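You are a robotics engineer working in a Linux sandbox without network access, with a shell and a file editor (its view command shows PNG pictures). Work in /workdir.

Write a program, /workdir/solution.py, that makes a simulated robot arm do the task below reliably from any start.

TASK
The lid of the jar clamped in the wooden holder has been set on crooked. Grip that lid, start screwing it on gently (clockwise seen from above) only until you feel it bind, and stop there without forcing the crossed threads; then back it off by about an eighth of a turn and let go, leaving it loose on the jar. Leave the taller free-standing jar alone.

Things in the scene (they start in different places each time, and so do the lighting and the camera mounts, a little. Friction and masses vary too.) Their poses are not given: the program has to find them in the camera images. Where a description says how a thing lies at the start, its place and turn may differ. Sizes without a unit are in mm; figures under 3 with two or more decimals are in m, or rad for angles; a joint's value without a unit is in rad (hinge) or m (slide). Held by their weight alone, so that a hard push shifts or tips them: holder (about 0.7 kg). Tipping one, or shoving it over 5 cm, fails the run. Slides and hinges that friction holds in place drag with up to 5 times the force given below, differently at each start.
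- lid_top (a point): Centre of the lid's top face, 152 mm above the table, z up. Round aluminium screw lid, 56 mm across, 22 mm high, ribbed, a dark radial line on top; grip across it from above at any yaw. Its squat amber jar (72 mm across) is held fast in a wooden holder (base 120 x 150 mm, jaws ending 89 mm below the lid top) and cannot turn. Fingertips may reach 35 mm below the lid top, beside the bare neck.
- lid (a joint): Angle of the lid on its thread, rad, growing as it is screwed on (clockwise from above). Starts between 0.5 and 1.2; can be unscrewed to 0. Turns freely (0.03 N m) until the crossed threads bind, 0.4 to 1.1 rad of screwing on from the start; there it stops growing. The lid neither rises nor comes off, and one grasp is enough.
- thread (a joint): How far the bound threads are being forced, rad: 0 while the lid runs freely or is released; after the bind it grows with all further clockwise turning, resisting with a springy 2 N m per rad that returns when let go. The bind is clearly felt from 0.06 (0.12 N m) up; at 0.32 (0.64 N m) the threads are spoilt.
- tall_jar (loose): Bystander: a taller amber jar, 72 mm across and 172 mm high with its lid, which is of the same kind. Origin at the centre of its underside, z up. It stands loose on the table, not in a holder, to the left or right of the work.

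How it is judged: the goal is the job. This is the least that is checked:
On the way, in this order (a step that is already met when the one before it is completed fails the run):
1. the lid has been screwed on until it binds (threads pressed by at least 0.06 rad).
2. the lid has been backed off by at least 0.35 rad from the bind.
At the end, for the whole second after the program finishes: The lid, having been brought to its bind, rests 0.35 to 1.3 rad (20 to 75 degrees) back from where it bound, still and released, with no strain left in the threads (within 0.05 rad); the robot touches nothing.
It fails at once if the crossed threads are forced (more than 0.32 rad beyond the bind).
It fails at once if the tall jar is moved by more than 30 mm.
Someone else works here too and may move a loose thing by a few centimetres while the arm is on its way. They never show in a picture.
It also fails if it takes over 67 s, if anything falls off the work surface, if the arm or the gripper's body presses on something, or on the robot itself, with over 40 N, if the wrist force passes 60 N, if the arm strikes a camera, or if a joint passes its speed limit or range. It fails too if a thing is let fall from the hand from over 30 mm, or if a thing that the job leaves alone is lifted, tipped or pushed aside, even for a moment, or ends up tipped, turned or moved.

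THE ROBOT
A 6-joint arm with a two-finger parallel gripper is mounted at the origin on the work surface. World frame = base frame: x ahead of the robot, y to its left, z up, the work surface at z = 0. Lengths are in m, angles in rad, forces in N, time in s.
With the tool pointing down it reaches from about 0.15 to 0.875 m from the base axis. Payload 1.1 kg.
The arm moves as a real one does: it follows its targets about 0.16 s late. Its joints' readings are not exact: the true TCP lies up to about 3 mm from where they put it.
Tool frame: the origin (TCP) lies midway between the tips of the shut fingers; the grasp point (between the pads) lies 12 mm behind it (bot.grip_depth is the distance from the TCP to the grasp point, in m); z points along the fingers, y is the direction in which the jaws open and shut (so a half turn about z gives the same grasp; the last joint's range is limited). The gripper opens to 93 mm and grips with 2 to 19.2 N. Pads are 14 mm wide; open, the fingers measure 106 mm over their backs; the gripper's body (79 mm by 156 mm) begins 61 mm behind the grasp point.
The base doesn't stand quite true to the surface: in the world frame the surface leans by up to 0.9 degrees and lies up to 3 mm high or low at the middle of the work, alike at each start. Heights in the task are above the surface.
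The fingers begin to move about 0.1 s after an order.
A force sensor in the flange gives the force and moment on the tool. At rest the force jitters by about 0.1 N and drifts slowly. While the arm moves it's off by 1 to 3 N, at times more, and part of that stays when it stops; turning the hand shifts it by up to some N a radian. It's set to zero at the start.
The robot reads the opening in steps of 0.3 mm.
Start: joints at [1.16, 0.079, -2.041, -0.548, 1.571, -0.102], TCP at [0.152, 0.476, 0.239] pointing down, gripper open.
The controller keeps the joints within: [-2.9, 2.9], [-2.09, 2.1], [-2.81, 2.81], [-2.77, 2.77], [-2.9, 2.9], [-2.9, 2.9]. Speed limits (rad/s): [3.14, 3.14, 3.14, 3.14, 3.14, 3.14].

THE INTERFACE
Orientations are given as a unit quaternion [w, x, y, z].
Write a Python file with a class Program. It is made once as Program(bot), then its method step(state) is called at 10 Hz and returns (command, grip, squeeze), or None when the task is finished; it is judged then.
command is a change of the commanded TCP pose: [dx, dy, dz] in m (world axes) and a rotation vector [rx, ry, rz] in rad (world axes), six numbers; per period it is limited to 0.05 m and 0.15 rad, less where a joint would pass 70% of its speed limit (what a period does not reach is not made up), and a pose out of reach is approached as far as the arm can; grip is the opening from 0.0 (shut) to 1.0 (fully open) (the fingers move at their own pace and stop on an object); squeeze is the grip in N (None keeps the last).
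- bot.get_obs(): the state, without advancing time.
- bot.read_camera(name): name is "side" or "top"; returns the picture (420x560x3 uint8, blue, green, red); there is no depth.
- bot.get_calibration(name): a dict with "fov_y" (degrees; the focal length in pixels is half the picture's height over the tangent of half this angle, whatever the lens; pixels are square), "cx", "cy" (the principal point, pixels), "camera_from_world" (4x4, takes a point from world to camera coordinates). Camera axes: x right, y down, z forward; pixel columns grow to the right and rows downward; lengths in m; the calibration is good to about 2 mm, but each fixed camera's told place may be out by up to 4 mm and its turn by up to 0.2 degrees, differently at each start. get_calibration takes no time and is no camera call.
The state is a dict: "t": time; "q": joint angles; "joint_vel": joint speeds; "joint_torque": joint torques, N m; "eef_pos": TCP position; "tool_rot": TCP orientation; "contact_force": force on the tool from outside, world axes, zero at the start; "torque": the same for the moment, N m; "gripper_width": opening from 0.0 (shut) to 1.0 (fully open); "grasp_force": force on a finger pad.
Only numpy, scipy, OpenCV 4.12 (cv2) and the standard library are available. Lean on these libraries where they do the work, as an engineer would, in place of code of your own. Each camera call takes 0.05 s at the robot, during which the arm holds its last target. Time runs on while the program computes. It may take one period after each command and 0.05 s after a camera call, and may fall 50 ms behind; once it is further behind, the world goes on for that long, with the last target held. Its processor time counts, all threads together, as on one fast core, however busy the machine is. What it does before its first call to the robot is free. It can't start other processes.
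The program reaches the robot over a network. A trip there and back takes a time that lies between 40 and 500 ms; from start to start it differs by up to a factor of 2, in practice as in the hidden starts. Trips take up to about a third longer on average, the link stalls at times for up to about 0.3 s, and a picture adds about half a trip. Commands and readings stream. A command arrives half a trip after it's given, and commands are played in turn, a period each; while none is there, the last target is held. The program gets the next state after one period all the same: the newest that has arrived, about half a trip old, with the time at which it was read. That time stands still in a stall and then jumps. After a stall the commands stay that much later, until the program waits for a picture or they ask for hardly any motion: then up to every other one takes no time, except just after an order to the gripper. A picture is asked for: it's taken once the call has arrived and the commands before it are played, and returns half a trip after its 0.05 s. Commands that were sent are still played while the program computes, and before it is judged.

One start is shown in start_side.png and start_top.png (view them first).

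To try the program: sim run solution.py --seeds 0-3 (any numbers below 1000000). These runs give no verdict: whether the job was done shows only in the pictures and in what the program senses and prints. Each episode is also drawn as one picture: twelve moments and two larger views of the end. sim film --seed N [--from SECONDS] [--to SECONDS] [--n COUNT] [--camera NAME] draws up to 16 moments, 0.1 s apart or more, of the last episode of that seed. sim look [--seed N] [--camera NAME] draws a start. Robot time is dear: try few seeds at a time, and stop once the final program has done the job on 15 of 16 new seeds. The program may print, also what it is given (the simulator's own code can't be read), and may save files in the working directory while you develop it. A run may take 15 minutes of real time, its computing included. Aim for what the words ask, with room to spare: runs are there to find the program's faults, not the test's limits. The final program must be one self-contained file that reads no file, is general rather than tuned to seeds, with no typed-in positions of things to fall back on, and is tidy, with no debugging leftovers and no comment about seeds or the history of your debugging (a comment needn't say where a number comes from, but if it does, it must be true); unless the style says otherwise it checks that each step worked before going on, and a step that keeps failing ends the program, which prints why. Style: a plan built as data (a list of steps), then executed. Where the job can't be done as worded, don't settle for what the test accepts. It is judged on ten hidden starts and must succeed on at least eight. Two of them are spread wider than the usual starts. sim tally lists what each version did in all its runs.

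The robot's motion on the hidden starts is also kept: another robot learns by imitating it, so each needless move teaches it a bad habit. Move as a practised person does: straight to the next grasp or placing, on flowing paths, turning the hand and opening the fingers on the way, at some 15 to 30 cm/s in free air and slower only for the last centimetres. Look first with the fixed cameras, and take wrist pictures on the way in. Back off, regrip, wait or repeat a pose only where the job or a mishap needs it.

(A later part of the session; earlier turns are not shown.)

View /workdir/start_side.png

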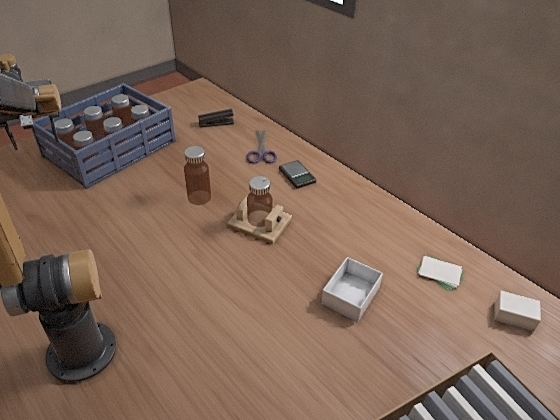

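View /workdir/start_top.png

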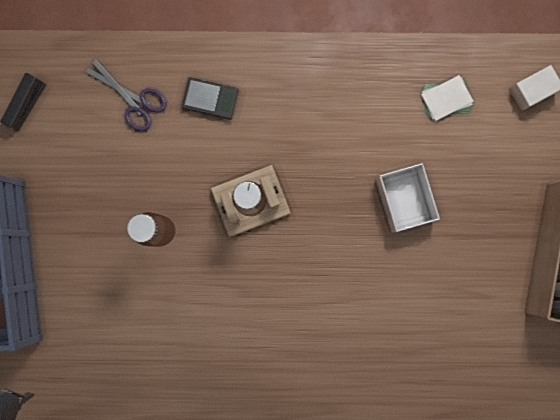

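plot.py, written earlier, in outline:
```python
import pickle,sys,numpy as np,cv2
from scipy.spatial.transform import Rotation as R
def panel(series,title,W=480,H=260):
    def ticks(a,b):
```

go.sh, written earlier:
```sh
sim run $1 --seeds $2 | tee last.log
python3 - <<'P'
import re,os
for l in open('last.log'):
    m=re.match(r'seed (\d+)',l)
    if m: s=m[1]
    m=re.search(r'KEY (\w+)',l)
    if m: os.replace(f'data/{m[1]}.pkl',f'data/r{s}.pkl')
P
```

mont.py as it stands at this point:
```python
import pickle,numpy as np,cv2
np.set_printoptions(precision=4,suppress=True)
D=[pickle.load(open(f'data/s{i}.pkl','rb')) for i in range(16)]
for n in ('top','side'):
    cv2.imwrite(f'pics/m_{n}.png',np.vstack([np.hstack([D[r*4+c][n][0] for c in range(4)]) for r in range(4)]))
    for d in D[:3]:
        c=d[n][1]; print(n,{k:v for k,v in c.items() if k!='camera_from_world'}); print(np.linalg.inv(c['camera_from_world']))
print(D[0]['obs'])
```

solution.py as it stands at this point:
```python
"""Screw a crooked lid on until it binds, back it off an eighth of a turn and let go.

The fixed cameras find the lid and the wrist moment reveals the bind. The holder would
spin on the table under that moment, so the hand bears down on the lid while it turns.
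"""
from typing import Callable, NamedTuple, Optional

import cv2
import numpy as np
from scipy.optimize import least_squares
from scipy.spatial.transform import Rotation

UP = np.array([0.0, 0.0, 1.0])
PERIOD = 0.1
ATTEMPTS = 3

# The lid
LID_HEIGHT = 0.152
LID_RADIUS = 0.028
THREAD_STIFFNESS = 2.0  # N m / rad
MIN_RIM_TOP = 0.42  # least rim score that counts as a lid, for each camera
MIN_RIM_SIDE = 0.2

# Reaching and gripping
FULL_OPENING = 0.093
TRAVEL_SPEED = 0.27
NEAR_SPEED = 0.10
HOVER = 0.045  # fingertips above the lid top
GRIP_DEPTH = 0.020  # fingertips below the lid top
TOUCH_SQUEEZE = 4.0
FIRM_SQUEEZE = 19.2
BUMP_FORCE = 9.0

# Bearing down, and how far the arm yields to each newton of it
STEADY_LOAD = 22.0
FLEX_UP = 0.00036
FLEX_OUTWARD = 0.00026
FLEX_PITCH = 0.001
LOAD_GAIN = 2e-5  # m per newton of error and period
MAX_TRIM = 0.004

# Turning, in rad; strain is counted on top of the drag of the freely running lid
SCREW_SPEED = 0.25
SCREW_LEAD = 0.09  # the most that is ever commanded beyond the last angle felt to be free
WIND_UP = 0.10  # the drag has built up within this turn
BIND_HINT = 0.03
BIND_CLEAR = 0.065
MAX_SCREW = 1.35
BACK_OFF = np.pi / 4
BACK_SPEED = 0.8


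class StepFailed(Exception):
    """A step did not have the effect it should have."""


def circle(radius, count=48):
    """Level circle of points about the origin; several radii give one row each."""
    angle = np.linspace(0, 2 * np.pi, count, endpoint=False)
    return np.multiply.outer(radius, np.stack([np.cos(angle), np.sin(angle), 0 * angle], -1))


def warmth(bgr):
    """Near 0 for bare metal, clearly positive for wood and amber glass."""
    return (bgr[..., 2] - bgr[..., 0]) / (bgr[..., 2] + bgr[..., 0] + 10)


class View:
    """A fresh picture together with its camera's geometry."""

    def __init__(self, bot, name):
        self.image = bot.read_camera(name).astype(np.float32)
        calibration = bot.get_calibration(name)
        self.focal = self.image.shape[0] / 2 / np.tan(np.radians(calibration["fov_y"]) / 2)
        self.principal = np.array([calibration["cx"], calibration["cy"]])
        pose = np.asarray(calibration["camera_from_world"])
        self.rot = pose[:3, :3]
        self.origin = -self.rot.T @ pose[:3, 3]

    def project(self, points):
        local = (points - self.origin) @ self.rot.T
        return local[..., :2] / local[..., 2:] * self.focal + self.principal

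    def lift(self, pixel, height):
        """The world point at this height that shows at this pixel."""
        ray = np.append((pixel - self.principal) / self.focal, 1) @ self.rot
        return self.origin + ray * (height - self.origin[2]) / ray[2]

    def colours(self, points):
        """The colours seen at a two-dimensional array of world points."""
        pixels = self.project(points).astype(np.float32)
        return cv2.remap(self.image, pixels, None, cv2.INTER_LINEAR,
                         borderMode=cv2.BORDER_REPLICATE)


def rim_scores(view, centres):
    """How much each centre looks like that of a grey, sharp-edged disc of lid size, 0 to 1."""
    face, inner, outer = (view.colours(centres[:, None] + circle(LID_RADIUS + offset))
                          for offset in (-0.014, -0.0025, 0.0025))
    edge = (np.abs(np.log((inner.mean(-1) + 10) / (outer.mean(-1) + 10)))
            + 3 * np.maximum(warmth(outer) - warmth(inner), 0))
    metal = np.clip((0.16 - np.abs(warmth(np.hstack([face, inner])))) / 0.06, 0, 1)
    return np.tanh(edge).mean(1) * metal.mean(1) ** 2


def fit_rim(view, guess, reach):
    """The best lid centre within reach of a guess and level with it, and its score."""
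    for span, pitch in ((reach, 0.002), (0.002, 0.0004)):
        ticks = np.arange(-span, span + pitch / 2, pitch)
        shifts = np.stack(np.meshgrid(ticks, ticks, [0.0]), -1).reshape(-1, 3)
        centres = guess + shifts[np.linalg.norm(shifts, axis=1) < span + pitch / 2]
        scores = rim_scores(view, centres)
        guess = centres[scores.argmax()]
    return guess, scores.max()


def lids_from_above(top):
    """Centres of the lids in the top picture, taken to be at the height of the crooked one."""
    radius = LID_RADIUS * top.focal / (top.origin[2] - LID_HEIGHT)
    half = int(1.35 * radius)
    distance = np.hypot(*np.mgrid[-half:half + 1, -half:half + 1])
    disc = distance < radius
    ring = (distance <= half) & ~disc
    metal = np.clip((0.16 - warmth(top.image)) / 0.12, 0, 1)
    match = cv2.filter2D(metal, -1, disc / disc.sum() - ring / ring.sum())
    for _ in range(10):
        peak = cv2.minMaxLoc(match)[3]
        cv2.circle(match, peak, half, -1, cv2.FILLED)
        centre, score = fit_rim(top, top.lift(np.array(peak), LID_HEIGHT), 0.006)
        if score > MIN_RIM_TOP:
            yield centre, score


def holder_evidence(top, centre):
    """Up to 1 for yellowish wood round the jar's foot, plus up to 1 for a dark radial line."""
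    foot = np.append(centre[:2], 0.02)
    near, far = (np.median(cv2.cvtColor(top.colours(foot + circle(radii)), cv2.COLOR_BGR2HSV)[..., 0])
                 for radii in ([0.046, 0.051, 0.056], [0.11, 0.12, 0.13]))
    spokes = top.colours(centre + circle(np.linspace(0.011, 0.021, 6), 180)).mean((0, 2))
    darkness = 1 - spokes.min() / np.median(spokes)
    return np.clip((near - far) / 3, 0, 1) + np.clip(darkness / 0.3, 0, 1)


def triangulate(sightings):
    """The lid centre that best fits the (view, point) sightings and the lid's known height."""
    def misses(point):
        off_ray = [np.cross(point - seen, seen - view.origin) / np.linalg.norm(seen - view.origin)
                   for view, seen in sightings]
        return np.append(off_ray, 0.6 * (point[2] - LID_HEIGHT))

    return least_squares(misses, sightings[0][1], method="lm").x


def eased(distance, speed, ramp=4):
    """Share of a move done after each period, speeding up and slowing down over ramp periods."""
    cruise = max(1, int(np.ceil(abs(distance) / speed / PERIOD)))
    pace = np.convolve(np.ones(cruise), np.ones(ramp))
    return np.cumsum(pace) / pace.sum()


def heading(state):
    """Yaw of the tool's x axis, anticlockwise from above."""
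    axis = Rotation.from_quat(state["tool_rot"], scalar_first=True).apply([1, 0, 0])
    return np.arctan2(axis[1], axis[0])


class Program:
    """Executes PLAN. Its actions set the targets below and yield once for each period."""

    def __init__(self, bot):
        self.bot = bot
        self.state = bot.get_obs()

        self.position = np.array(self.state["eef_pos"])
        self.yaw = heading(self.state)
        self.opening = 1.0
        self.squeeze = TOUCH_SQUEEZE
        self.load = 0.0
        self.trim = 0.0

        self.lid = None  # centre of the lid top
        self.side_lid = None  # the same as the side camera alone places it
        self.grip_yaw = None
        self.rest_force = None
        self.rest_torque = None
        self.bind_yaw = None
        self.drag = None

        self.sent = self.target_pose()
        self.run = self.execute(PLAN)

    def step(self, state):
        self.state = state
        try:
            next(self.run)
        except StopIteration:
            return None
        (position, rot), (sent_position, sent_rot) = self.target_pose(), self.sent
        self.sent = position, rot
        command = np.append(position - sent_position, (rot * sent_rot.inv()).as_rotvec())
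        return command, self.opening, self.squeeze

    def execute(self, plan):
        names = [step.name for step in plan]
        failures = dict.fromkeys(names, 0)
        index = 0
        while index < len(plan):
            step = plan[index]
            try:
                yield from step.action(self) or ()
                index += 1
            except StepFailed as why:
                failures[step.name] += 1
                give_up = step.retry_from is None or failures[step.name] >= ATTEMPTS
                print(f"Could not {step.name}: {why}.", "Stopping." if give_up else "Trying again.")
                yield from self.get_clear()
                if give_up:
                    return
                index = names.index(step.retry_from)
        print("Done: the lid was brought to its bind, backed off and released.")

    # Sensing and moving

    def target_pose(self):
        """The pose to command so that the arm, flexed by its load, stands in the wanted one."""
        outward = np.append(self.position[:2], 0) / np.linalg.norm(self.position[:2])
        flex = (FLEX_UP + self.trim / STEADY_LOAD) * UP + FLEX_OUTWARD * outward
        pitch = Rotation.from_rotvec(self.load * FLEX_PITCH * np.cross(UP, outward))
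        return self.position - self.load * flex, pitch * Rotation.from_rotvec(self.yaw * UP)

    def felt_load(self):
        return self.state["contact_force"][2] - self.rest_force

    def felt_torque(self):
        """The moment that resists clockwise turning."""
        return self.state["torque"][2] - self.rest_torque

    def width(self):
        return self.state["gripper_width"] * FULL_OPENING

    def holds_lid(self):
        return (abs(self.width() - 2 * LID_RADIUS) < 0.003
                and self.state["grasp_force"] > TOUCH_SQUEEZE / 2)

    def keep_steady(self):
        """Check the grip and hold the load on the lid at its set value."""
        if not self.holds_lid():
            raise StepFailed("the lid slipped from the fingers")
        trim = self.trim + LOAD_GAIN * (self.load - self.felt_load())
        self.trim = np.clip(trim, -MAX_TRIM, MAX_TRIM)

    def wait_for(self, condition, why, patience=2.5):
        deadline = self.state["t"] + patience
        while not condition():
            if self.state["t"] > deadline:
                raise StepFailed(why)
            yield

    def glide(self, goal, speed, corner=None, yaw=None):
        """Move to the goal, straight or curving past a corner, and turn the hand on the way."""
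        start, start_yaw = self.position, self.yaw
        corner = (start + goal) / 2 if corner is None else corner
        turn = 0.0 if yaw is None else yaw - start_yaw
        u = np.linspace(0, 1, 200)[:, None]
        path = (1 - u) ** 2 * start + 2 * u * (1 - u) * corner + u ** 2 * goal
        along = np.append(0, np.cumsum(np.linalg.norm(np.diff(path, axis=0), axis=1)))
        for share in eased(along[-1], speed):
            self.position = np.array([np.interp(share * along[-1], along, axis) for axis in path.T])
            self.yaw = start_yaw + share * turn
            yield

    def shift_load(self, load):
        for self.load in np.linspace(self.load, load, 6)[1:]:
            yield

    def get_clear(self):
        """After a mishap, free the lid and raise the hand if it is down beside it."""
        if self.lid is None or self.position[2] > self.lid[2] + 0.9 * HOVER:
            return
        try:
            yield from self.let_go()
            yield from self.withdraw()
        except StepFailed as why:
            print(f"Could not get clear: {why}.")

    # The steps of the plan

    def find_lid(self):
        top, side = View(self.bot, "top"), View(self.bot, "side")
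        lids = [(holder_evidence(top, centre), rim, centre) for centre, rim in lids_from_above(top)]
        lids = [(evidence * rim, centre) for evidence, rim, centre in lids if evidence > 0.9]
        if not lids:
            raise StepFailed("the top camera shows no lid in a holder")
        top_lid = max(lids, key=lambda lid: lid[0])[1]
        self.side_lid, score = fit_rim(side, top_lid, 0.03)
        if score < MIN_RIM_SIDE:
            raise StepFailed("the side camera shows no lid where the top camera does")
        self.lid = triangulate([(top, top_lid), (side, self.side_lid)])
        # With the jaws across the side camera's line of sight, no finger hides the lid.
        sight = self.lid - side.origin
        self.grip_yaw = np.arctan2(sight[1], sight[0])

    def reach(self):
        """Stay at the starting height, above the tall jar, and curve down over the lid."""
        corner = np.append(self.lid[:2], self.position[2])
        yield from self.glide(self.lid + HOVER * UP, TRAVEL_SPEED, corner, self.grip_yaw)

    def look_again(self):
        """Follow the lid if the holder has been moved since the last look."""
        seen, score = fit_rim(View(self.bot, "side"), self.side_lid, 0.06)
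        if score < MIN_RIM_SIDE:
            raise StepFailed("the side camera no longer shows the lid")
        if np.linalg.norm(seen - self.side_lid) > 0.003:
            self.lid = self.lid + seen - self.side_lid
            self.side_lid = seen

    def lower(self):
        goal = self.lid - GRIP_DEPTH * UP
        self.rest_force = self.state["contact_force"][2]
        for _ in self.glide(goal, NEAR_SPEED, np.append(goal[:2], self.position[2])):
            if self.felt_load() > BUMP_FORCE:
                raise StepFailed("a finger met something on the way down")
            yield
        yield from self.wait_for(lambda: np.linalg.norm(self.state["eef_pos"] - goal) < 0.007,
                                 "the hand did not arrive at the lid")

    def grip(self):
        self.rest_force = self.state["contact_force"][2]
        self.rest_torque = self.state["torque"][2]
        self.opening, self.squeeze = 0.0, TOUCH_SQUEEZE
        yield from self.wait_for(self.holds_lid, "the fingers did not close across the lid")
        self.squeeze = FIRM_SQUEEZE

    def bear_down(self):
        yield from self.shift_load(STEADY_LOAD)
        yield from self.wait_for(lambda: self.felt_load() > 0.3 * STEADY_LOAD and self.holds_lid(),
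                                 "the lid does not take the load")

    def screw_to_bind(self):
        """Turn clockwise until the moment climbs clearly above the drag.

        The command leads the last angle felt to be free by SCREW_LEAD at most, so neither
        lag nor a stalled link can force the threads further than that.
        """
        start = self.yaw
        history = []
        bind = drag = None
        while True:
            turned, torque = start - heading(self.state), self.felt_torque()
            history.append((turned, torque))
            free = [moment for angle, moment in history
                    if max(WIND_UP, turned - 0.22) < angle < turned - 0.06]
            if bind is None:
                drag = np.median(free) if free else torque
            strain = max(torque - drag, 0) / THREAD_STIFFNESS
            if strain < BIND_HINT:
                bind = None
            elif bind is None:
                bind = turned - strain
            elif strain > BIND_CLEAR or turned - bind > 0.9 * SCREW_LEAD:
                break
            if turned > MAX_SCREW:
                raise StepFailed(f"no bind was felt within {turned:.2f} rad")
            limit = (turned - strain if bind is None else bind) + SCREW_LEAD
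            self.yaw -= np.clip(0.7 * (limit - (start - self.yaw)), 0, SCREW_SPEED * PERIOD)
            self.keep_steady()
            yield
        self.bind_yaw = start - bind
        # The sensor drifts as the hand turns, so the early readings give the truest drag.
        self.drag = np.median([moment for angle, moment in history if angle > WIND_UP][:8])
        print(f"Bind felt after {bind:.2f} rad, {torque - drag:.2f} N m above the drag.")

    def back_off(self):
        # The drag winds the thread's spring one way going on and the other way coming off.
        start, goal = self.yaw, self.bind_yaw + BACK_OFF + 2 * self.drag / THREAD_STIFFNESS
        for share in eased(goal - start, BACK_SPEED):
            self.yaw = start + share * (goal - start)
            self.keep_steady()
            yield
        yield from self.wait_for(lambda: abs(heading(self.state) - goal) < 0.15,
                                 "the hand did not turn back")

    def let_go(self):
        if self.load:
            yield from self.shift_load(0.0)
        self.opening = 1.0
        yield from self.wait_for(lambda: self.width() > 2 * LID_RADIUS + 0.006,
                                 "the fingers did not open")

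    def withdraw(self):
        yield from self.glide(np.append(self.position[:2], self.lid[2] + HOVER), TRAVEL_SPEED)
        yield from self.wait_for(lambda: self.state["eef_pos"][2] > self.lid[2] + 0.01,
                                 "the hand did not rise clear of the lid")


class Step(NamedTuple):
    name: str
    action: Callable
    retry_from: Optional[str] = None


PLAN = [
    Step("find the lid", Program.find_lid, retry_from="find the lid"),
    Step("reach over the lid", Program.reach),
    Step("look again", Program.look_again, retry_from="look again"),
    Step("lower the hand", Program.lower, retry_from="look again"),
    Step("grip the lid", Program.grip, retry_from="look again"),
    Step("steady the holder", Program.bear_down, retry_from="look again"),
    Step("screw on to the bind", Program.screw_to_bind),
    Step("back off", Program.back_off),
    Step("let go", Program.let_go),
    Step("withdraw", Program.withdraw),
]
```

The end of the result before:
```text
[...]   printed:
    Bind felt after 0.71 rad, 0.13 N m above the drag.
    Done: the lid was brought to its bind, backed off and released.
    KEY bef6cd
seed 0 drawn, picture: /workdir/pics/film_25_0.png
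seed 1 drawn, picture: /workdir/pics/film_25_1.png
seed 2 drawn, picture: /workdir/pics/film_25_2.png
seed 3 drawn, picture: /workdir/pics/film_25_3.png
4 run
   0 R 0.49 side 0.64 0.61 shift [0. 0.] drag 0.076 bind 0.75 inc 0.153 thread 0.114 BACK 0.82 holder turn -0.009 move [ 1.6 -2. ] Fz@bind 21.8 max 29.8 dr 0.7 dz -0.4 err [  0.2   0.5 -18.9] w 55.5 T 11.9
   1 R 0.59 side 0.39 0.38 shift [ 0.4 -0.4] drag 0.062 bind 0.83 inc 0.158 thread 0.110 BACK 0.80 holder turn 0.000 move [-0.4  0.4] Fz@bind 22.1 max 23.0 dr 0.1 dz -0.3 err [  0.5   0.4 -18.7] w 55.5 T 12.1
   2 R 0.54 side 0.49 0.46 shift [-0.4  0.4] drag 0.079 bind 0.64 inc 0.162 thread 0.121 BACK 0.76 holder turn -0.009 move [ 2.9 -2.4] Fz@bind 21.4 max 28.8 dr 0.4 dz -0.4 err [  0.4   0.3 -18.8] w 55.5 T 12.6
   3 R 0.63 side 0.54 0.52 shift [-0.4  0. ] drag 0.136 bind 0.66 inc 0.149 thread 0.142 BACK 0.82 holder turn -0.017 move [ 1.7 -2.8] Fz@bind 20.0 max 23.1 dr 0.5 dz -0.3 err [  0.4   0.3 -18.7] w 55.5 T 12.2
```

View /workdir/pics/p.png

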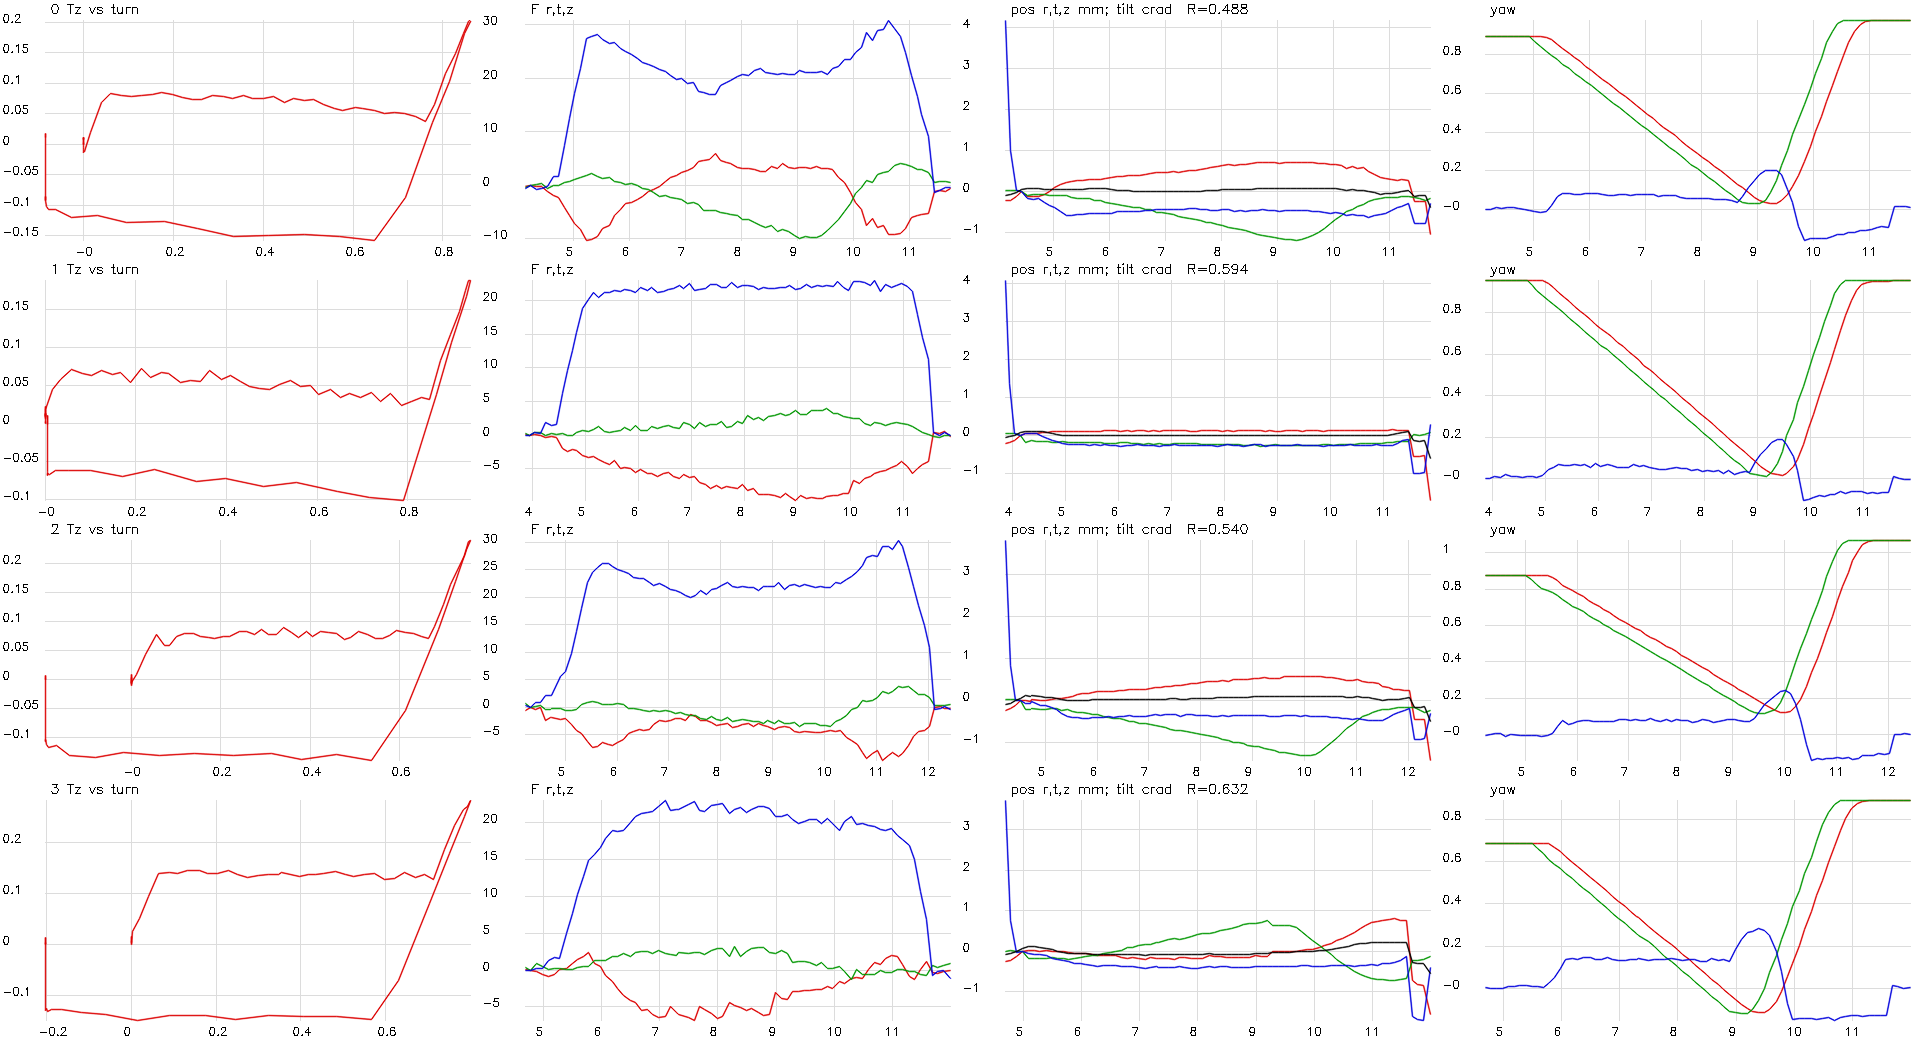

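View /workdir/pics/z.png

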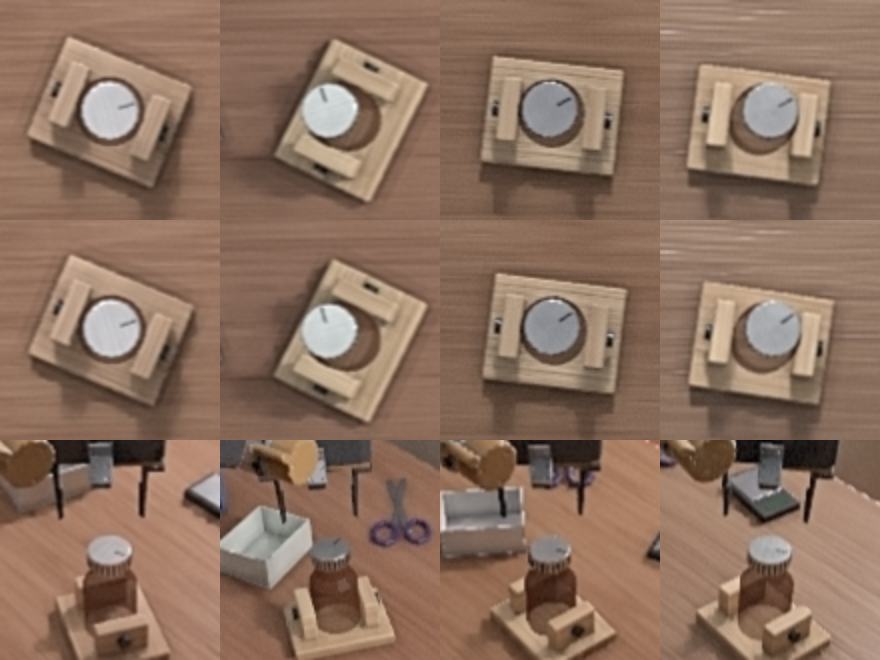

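```bash
cd /workdir; python3 - <<'E'
s=open('solution.py').read()
def rep(a,b):
    global s
    assert s.count(a)==1,a
    s=s.replace(a,b)
rep('''MIN_RIM_TOP = 0.42  # least rim score that counts as a lid, for each camera
MIN_RIM_SIDE = 0.2
''','''
# Seeing
MIN_RIM_TOP = 0.42  # least rim score that counts as a lid, for each camera
MIN_RIM_SIDE = 0.25
MAX_RAY_MISS = 0.012  # two views that fit worse than this do not show the same thing
MIN_LIKENESS = 0.6
''')
rep('''    """The lid centre that best fits the (view, point) sightings and the lid's known height."""''',
'''    """The lid centre that best fits its height and the (view, point) sightings, and the misfit."""''')
rep('''    return least_squares(misses, sightings[0][1], method="lm").x
''','''    fit = least_squares(misses, sightings[0][1], method="lm")
    return fit.x, np.linalg.norm(fit.fun)


def lid_shift(before, after, lid):
    """How far the lid has moved between two side pictures, and how alike it looks in them."""
    pixel = before.project(lid)
    scale = before.focal / np.linalg.norm(lid - before.origin)
    size, margin = np.rint(scale * np.array([[0.060, 0.075], [0.065, 0.042]])).astype(int)
    middle = tuple(before.project(lid - 0.02 * UP))
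    patch = cv2.getRectSubPix(before.image, tuple(size), middle)
    window = cv2.getRectSubPix(after.image, tuple(size + 2 * margin), middle)
    _, likeness, _, peak = cv2.minMaxLoc(cv2.matchTemplate(window, patch, cv2.TM_CCOEFF_NORMED))
    if np.array_equal(peak, margin):
        return np.zeros(3), likeness
    rough = after.lift(pixel + peak - margin, lid[2]) - lid
    was, _ = fit_rim(before, lid, 0.010)
    now, _ = fit_rim(after, was + rough, 0.004)
    return now - was, likeness
''')
rep('''        self.side_lid = None  # the same as the side camera alone places it
''','''        self.side = None  # the latest side picture that shows it
''')
rep('''        self.side_lid, score = fit_rim(side, top_lid, 0.03)
        if score < MIN_RIM_SIDE:
            raise StepFailed("the side camera shows no lid where the top camera does")
        self.lid = triangulate([(top, top_lid), (side, self.side_lid)])
''','''        side_lid, score = fit_rim(side, top_lid, 0.022)
        joint_lid, miss = triangulate([(top, top_lid), (side, side_lid)])
        self.lid = joint_lid if score > MIN_RIM_SIDE and miss < MAX_RAY_MISS else top_lid
        self.side = side
''')
rep('''        seen, score = fit_rim(View(self.bot, "side"), self.side_lid, 0.06)
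        if score < MIN_RIM_SIDE:
            raise StepFailed("the side camera no longer shows the lid")
        if np.linalg.norm(seen - self.side_lid) > 0.003:
            self.lid = self.lid + seen - self.side_lid
            self.side_lid = seen
''','''        side = View(self.bot, "side")
        shift, likeness = lid_shift(self.side, side, self.lid)
        if likeness < MIN_LIKENESS:
            raise StepFailed("the side camera no longer shows the lid")
        self.lid, self.side = self.lid + shift, side
''')
rep('STEADY_LOAD = 22.0\n','STEADY_LOAD = 21.0\nLIGHT_LOAD = 12.0  # enough against the drag alone\n')
rep('''            self.yaw = start + share * (goal - start)
            self.keep_steady()
            yield
        yield from self.wait_for(lambda: abs(heading(self.state) - goal) < 0.15,
                                 "the hand did not turn back")
''','''            self.yaw = start + share * (goal - start)
            self.load = STEADY_LOAD + share * (LIGHT_LOAD - STEADY_LOAD)
            self.check_grip()
            yield
        yield from self.wait_for(lambda: abs(heading(self.state) - goal) < 0.15,
                                 "the hand did not turn back")
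        if self.felt_torque() > BIND_HINT * THREAD_STIFFNESS:
            raise StepFailed("the threads are still under strain")
''')
rep('''    def keep_steady(self):
        """Check the grip and hold the load on the lid at its set value."""
        if not self.holds_lid():
            raise StepFailed("the lid slipped from the fingers")
''','''    def check_grip(self):
        if not self.holds_lid():
            raise StepFailed("the lid slipped from the fingers")

    def regulate_load(self):
''')
rep('''            self.keep_steady()
''','''            self.check_grip()
            self.regulate_load()
''')
rep('''        start = self.yaw
        history''','''        start, deadline = self.yaw, self.state["t"] + MAX_SCREW_TIME
        history''')
rep('if turned > MAX_SCREW:','if turned > MAX_SCREW or self.state["t"] > deadline:')
rep('MAX_SCREW = 1.35\n','MAX_SCREW = 1.35\nMAX_SCREW_TIME = 25.0\n')
rep('# Turning, in rad; strain','# Turning; strain')
open('solution.py','w').write(s)
E
cat > tv2.py <<'E'
import pickle
from solution import *
np.set_printoptions(precision=1,suppress=True)
class B:
    def __init__(s,d): s.d=d
    def read_camera(s,n): return s.d[n][0]
    def get_calibration(s,n): return s.d[n][1]
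    def get_obs(s): return s.d['obs']
rng=np.random.default_rng(0)
for i in range(16):
    b=B(pickle.load(open(f'data/s{i}.pkl','rb'))); p=Program(b); p.find_lid(); top=View(b,'top'); side=p.side
    C=[(round(float(holder_evidence(top,c)),2),round(float(s),2),c) for c,s in lids_from_above(top)]
    c=max(C,key=lambda x:x[0])[2]; sl,sc=fit_rim(side,c,.022); _,miss=triangulate([(top,c),(side,sl)])
    # synthetic move: cut the jar out and paste it elsewhere
    m=np.zeros((420,560),np.uint8)
    for r,z0,z1 in ((.029,0,.03),(.036,.045,.13)):
        cv2.fillConvexPoly(m,cv2.convexHull(np.rint(side.project(np.vstack([sl-z*UP+circle(r) for z in (z0,z1)]))).astype(np.int32)),255)
    bg=cv2.inpaint(side.image.astype(np.uint8),cv2.dilate(m,np.ones((5,5))),3,cv2.INPAINT_TELEA).astype(np.float32); E=[];K=[]
    for j in range(30):
        a=rng.uniform(0,7); d=rng.uniform(.01,.055)*np.array([np.cos(a),np.sin(a),0]); M=np.c_[np.eye(2),side.project(sl+d)-side.project(sl)]
        w=cv2.warpAffine(m/255.,M,(560,420))[...,None]; v=View(b,'side'); v.image=(w*cv2.warpAffine(side.image,M,(560,420),flags=cv2.INTER_CUBIC)+(1-w)*bg).astype(np.float32)
        s,k=lid_shift(side,v,p.lid); E.append(np.linalg.norm(s-d)*1e3);K.append(k)
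    print(i,[x[:2] for x in C],'side %.2f miss %.1f z %.1f'%(sc,miss*1e3,p.lid[2]*1e3),'moved: err med %.1f max %.1f like min %.2f'%(np.median(E),max(E),min(K)))
E
python3 tv2.py
```

```bash
cd /workdir; cat solution.py dev_tail.py > dev.py; bash go.sh dev.py 4-10 | grep -v -e drawn -e KEY -e printed; python3 audit.py 4 5 6 7 8 9 10; python3 plot.py 4 5 6 7 8 9 10
```

View /workdir/pics/p.png

View /workdir/pics/z.png

```text
0 [(0.11, 0.77), (2.0, 0.93)] side 0.64 miss 4.0 z 147.4 moved: err med 0.3 max 1.0 like min 0.98
1 [(0.29, 0.82), (2.0, 0.8)] side 0.39 miss 7.7 z 144.8 moved: err med 0.5 max 1.2 like min 0.83
2 [(0.09, 0.73), (2.0, 0.84)] side 0.49 miss 1.5 z 151.8 moved: err med 0.4 max 1.1 like min 0.96
3 [(2.0, 0.63), (0.06, 0.68)] side 0.54 miss 1.3 z 150.5 moved: err med 0.5 max 1.3 like min 0.91
4 [(0.14, 0.7), (2.0, 0.73)] side 0.48 miss 0.7 z 151.2 moved: err med 0.4 max 1.0 like min 0.94
5 [(2.0, 0.69), (0.13, 0.87)] side 0.48 miss 1.3 z 150.4 moved: err med 1.2 max 2.0 like min 0.91
6 [(0.12, 0.8), (2.0, 0.82)] side 0.88 miss 1.4 z 153.4 moved: err med 0.4 max 4.6 like min 0.98
7 [(2.0, 0.82), (0.09, 0.75)] side 0.53 miss 2.0 z 151.1 moved: err med 0.6 max 1.1 like min 0.97
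8 [(2.0, 0.9), (0.08, 0.79)] side 0.57 miss 4.2 z 147.2 moved: err med 0.7 max 1.3 like min 0.96
9 [(0.11, 0.76), (2.0, 0.64)] side 0.35 miss 6.1 z 148.6 moved: err med 0.6 max 2.0 like min 0.88
10 [(0.08, 0.75), (2.0, 0.6)] side 0.60 miss 2.7 z 153.2 moved: err med 0.5 max 1.3 like min 0.98
11 [(2.0, 0.9), (0.18, 0.76)] side 0.37 miss 3.3 z 152.9 moved: err med 0.3 max 0.9 like min 0.98
12 [(0.08, 0.83), (2.0, 0.76)] side 0.48 miss 4.8 z 149.2 moved: err med 0.8 max 1.5 like min 0.92
13 [(0.17, 0.82), (2.0, 0.57)] side 0.40 miss 4.9 z 147.0 moved: err med 0.7 max 2.1 like min 0.92
14 [(2.0, 0.71), (0.12, 0.85)] side 0.48 miss 3.5 z 148.4 moved: err med 0.6 max 1.4 like min 0.95
15 [(0.07, 0.86), (2.0, 0.64)] side 0.42 miss 3.7 z 147.7 moved: err med 0.3 max 1.0 like min 0.95
/workdir/solution.py:106: RuntimeWarning: invalid value encountered in log
  edge = (np.abs(np.log((inner.mean(-1) + 10) / (outer.mean(-1) + 10)))
```

```text
seed 4: ran (16.02 s)
  peaks (forces smoothed over 0.04 s; joint_speed as a share of its limit): {'wrist_N': 25.41, 'joint_speed': 0.31}
    Bind felt after 0.48 rad, 0.14 N m above the drag.
    Done: the lid was brought to its bind, backed off and released.
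seed 5: ran (16.24 s)
  peaks (forces smoothed over 0.04 s; joint_speed as a share of its limit): {'wrist_N': 22.98, 'joint_speed': 0.3}
    Bind felt after 0.82 rad, 0.13 N m above the drag.
    Done: the lid was brought to its bind, backed off and released.
seed 6: ran (18.07 s)
  peaks (forces smoothed over 0.04 s; joint_speed as a share of its limit): {'wrist_N': 31.6, 'joint_speed': 0.36}
    Bind felt after 0.99 rad, 0.14 N m above the drag.
    Done: the lid was brought to its bind, backed off and released.
seed 7: ran (14.47 s)
  peaks (forces smoothed over 0.04 s; joint_speed as a share of its limit): {'wrist_N': 35.11, 'joint_speed': 0.31}
    Bind felt after 0.57 rad, 0.14 N m above the drag.
    Done: the lid was brought to its bind, backed off and released.
seed 8: ran (15.98 s)
  peaks (forces smoothed over 0.04 s; joint_speed as a share of its limit): {'wrist_N': 35.35, 'joint_speed': 0.34}
    Bind felt after 0.77 rad, 0.13 N m above the drag.
    Done: the lid was brought to its bind, backed off and released.
seed 9: ran (16.12 s)
  peaks (forces smoothed over 0.04 s; joint_speed as a share of its limit): {'wrist_N': 25.22, 'joint_speed': 0.31}
    Bind felt after 0.66 rad, 0.16 N m above the drag.
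    Done: the lid was brought to its bind, backed off and released.
seed 10: ran (17.98 s)
  peaks (forces smoothed over 0.04 s; joint_speed as a share of its limit): {'wrist_N': 25.12, 'joint_speed': 0.31}
    Bind felt after 0.61 rad, 0.14 N m above the drag.
    Done: the lid was brought to its bind, backed off and released.
7 run
   4 R 0.65 side 0.48 0.46 shift [0. 0.] drag 0.055 bind 0.45 inc 0.160 thread 0.107 BACK 0.76 holder turn 0.000 move [-1.7  0.8] Fz@bind 20.9 max 23.1 dr 0.3 dz -0.2 err [  0.4   0.4 -18.8] w 55.5 T 11.7
   5 R 0.56 side 0.48 0.48 shift [0. 0.] drag 0.085 bind 0.79 inc 0.139 thread 0.112 BACK 0.82 holder turn -0.017 move [ 1.6 -1.6] Fz@bind 20.1 max 22.3 dr 0.7 dz -0.2 err [  0.3   0.8 -18.8] w 55.5 T 12.5
   6 R 0.48 side 0.88 0.88 shift [0. 0.] drag 0.100 bind 0.92 inc 0.187 thread 0.144 BACK 0.82 holder turn 0.000 move [ 0.4 -0.4] Fz@bind 20.8 max 30.4 dr 0.0 dz -0.2 err [  0.4   0.6 -18.7] w 55.5 T 13.9
   7 R 0.50 side 0.53 0.52 shift [0.  0.4] drag 0.076 bind 0.54 inc 0.148 thread 0.112 BACK 0.79 holder turn 0.009 move [-1.6  0.3] Fz@bind 18.4 max 31.3 dr -0.6 dz -0.1 err [  0.5   0.5 -18.7] w 55.5 T 10.7
   8 R 0.46 side 0.57 0.55 shift [-0.4  0. ] drag 0.138 bind 0.71 inc 0.141 thread 0.140 BACK 0.78 holder turn 0.000 move [ 2.  -2.3] Fz@bind 16.7 max 32.6 dr -0.4 dz -0.3 err [  0.5   0.6 -18.7] w 55.5 T 12.2
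   9 R 0.68 side 0.35 0.36 shift [ 0.  -0.4] drag 0.136 bind 0.59 inc 0.171 thread 0.154 BACK 0.71 holder turn 0.000 move [ 0.9 -0. ] Fz@bind 21.6 max 24.0 dr 0.3 dz -0.3 err [  0.4   0.8 -18.8] w 55.5 T 12.0
  10 R 0.71 side 0.60 0.58 shift [0. 0.] drag 0.059 bind 0.58 inc 0.159 thread 0.109 BACK 0.81 holder turn 0.000 move [-0.8  0.8] Fz@bind 23.8 max 23.8 dr -0.2 dz -0.2 err [  0.3   0.4 -18.9] w 55.5 T 13.5
```

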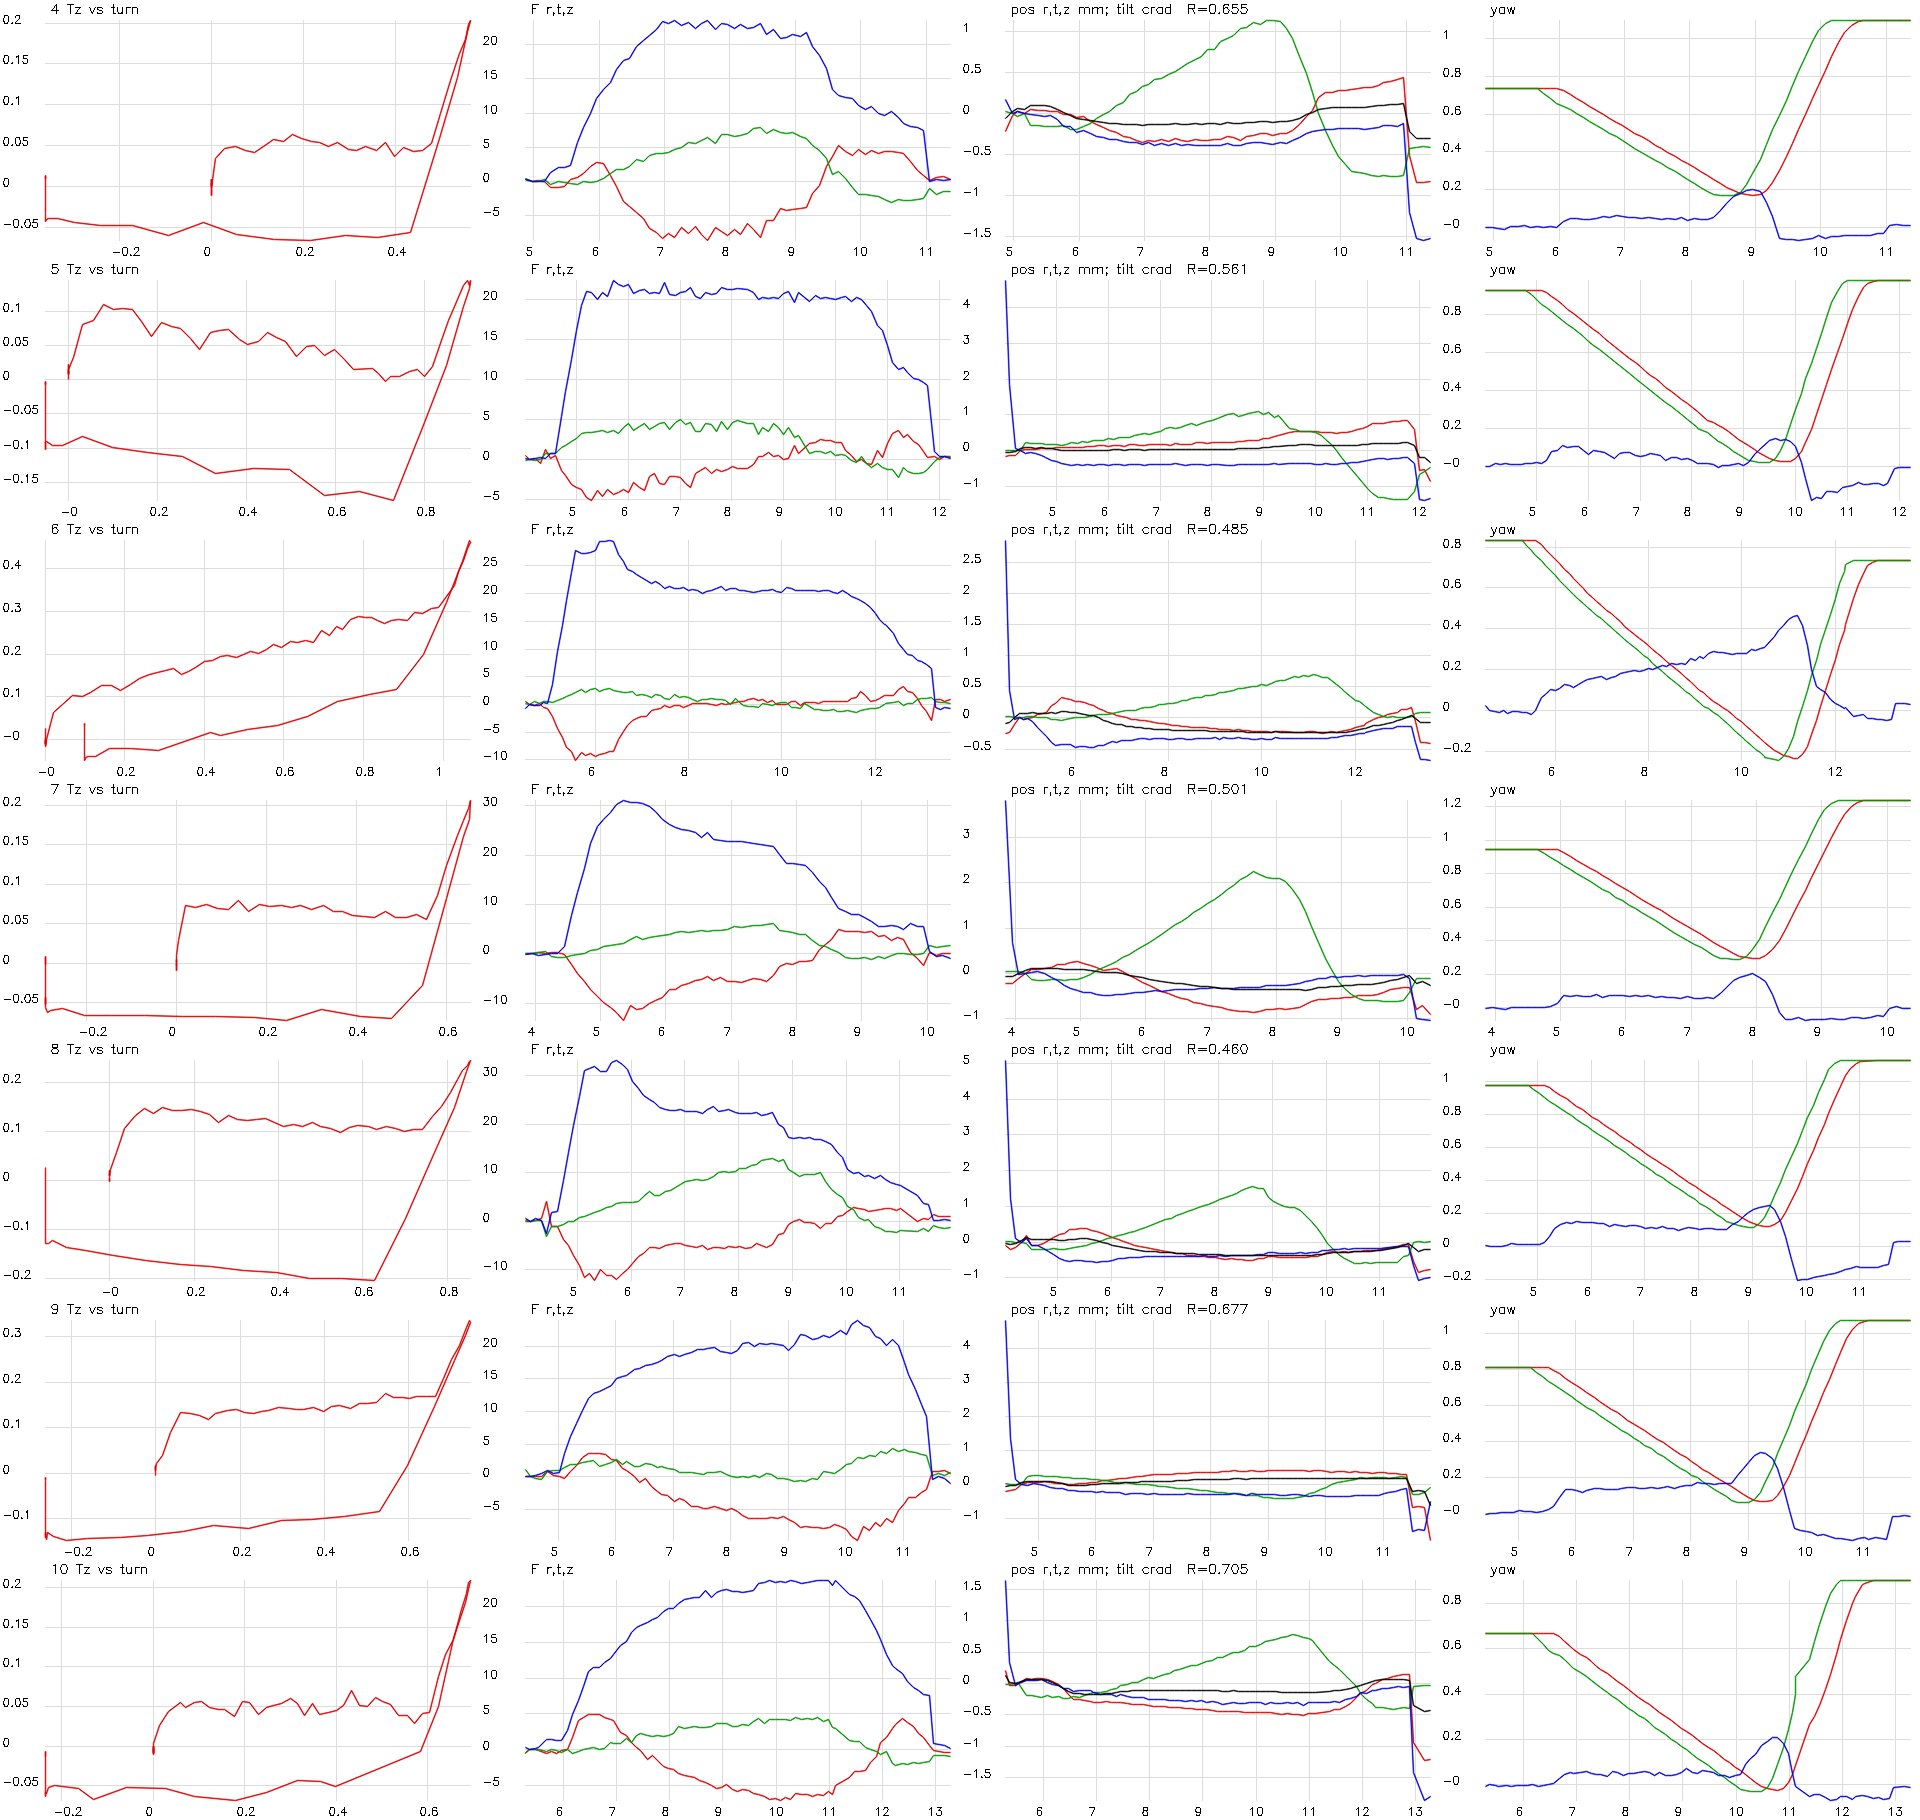

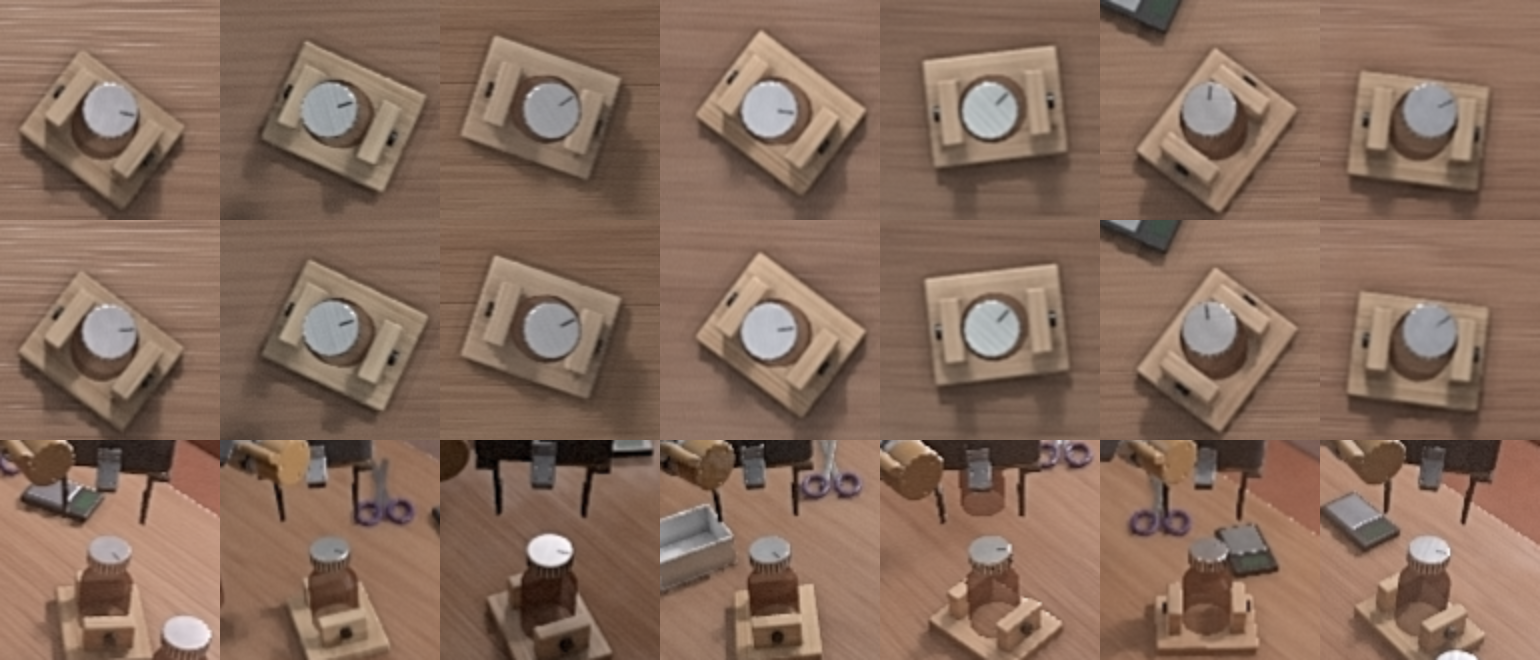

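```bash
cd /workdir; cat > kin2.py <<'E'
from plot import *
from scipy.optimize import least_squares
np.set_printoptions(precision=3,suppress=True)
D=[load(k) for k in range(11)]
q=np.vstack([d['q'] for d in D]);p=np.vstack([d['eef_pos'] for d in D])
def AA(q):
    a=q[...,0];b=a-q[...,1];c=b+q[...,2]; return np.stack([np.exp(1j*a),np.exp(1j*b),np.exp(1j*c),1+0*a],-1),c
A,c=AA(q[:,1:4]); x=np.linalg.lstsq(A,p[:,2]+1j*np.hypot(p[:,0],p[:,1]),rcond=None)[0]; c0=np.median(c); print(x,c0)
def fk(q):
    A,c=AA(q); w=A@x; return np.array([w.imag,w.real,c0-c])
J=lambda q:np.stack([(fk(q+e*1e-6)-fk(q))*1e6 for e in np.eye(3)],1)
M=[];Y=[]
for d in D:
    i=np.where(d['ph']=='steady')[0][0]
    e=d['eef_pos']-d['c']; e0=d['eef_pos'][i]-d['c'][i-1]
    for j in np.where(d['ph']=='screw')[0][15:]:
        M.append((J(d['q'][j,1:4])*-(d['joint_torque'][j]-d['joint_torque'][i])[1:4])[:2]); Y.append([(e[j]-e0)@d['er'],(e[j]-e0)[2]])
M=np.vstack(M);Y=np.ravel(Y);C=np.linalg.lstsq(M,Y,rcond=None)[0];print(1/C,(M@C-Y).std())
for R_ in (.35,.4,.45,.5,.55,.6,.65,.7,.75,.8):
    qq=least_squares(lambda q:fk(q)-[R_,.13,0],[.3,-1.9,-.7]).x; j=J(qq); print(R_,(j*C)@j.T@[0,1,0]*1e3)
E
python3 kin2.py
```

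```text
[0.394+0.j    0.372-0.j    0.147+0.192j 0.232+0.004j] 1.570757980929959
[1815.547  996.616  211.055] 0.0002499721675854369
0.35 [0.333 0.3   1.249]
0.4 [0.336 0.321 1.278]
0.45 [0.34  0.35  1.313]
0.5 [0.345 0.385 1.353]
0.55 [0.35  0.425 1.395]
0.6 [0.354 0.47  1.438]
0.65 [0.356 0.518 1.483]
0.7 [0.356 0.571 1.529]
0.75 [0.353 0.628 1.575]
0.8 [0.346 0.688 1.621]
```

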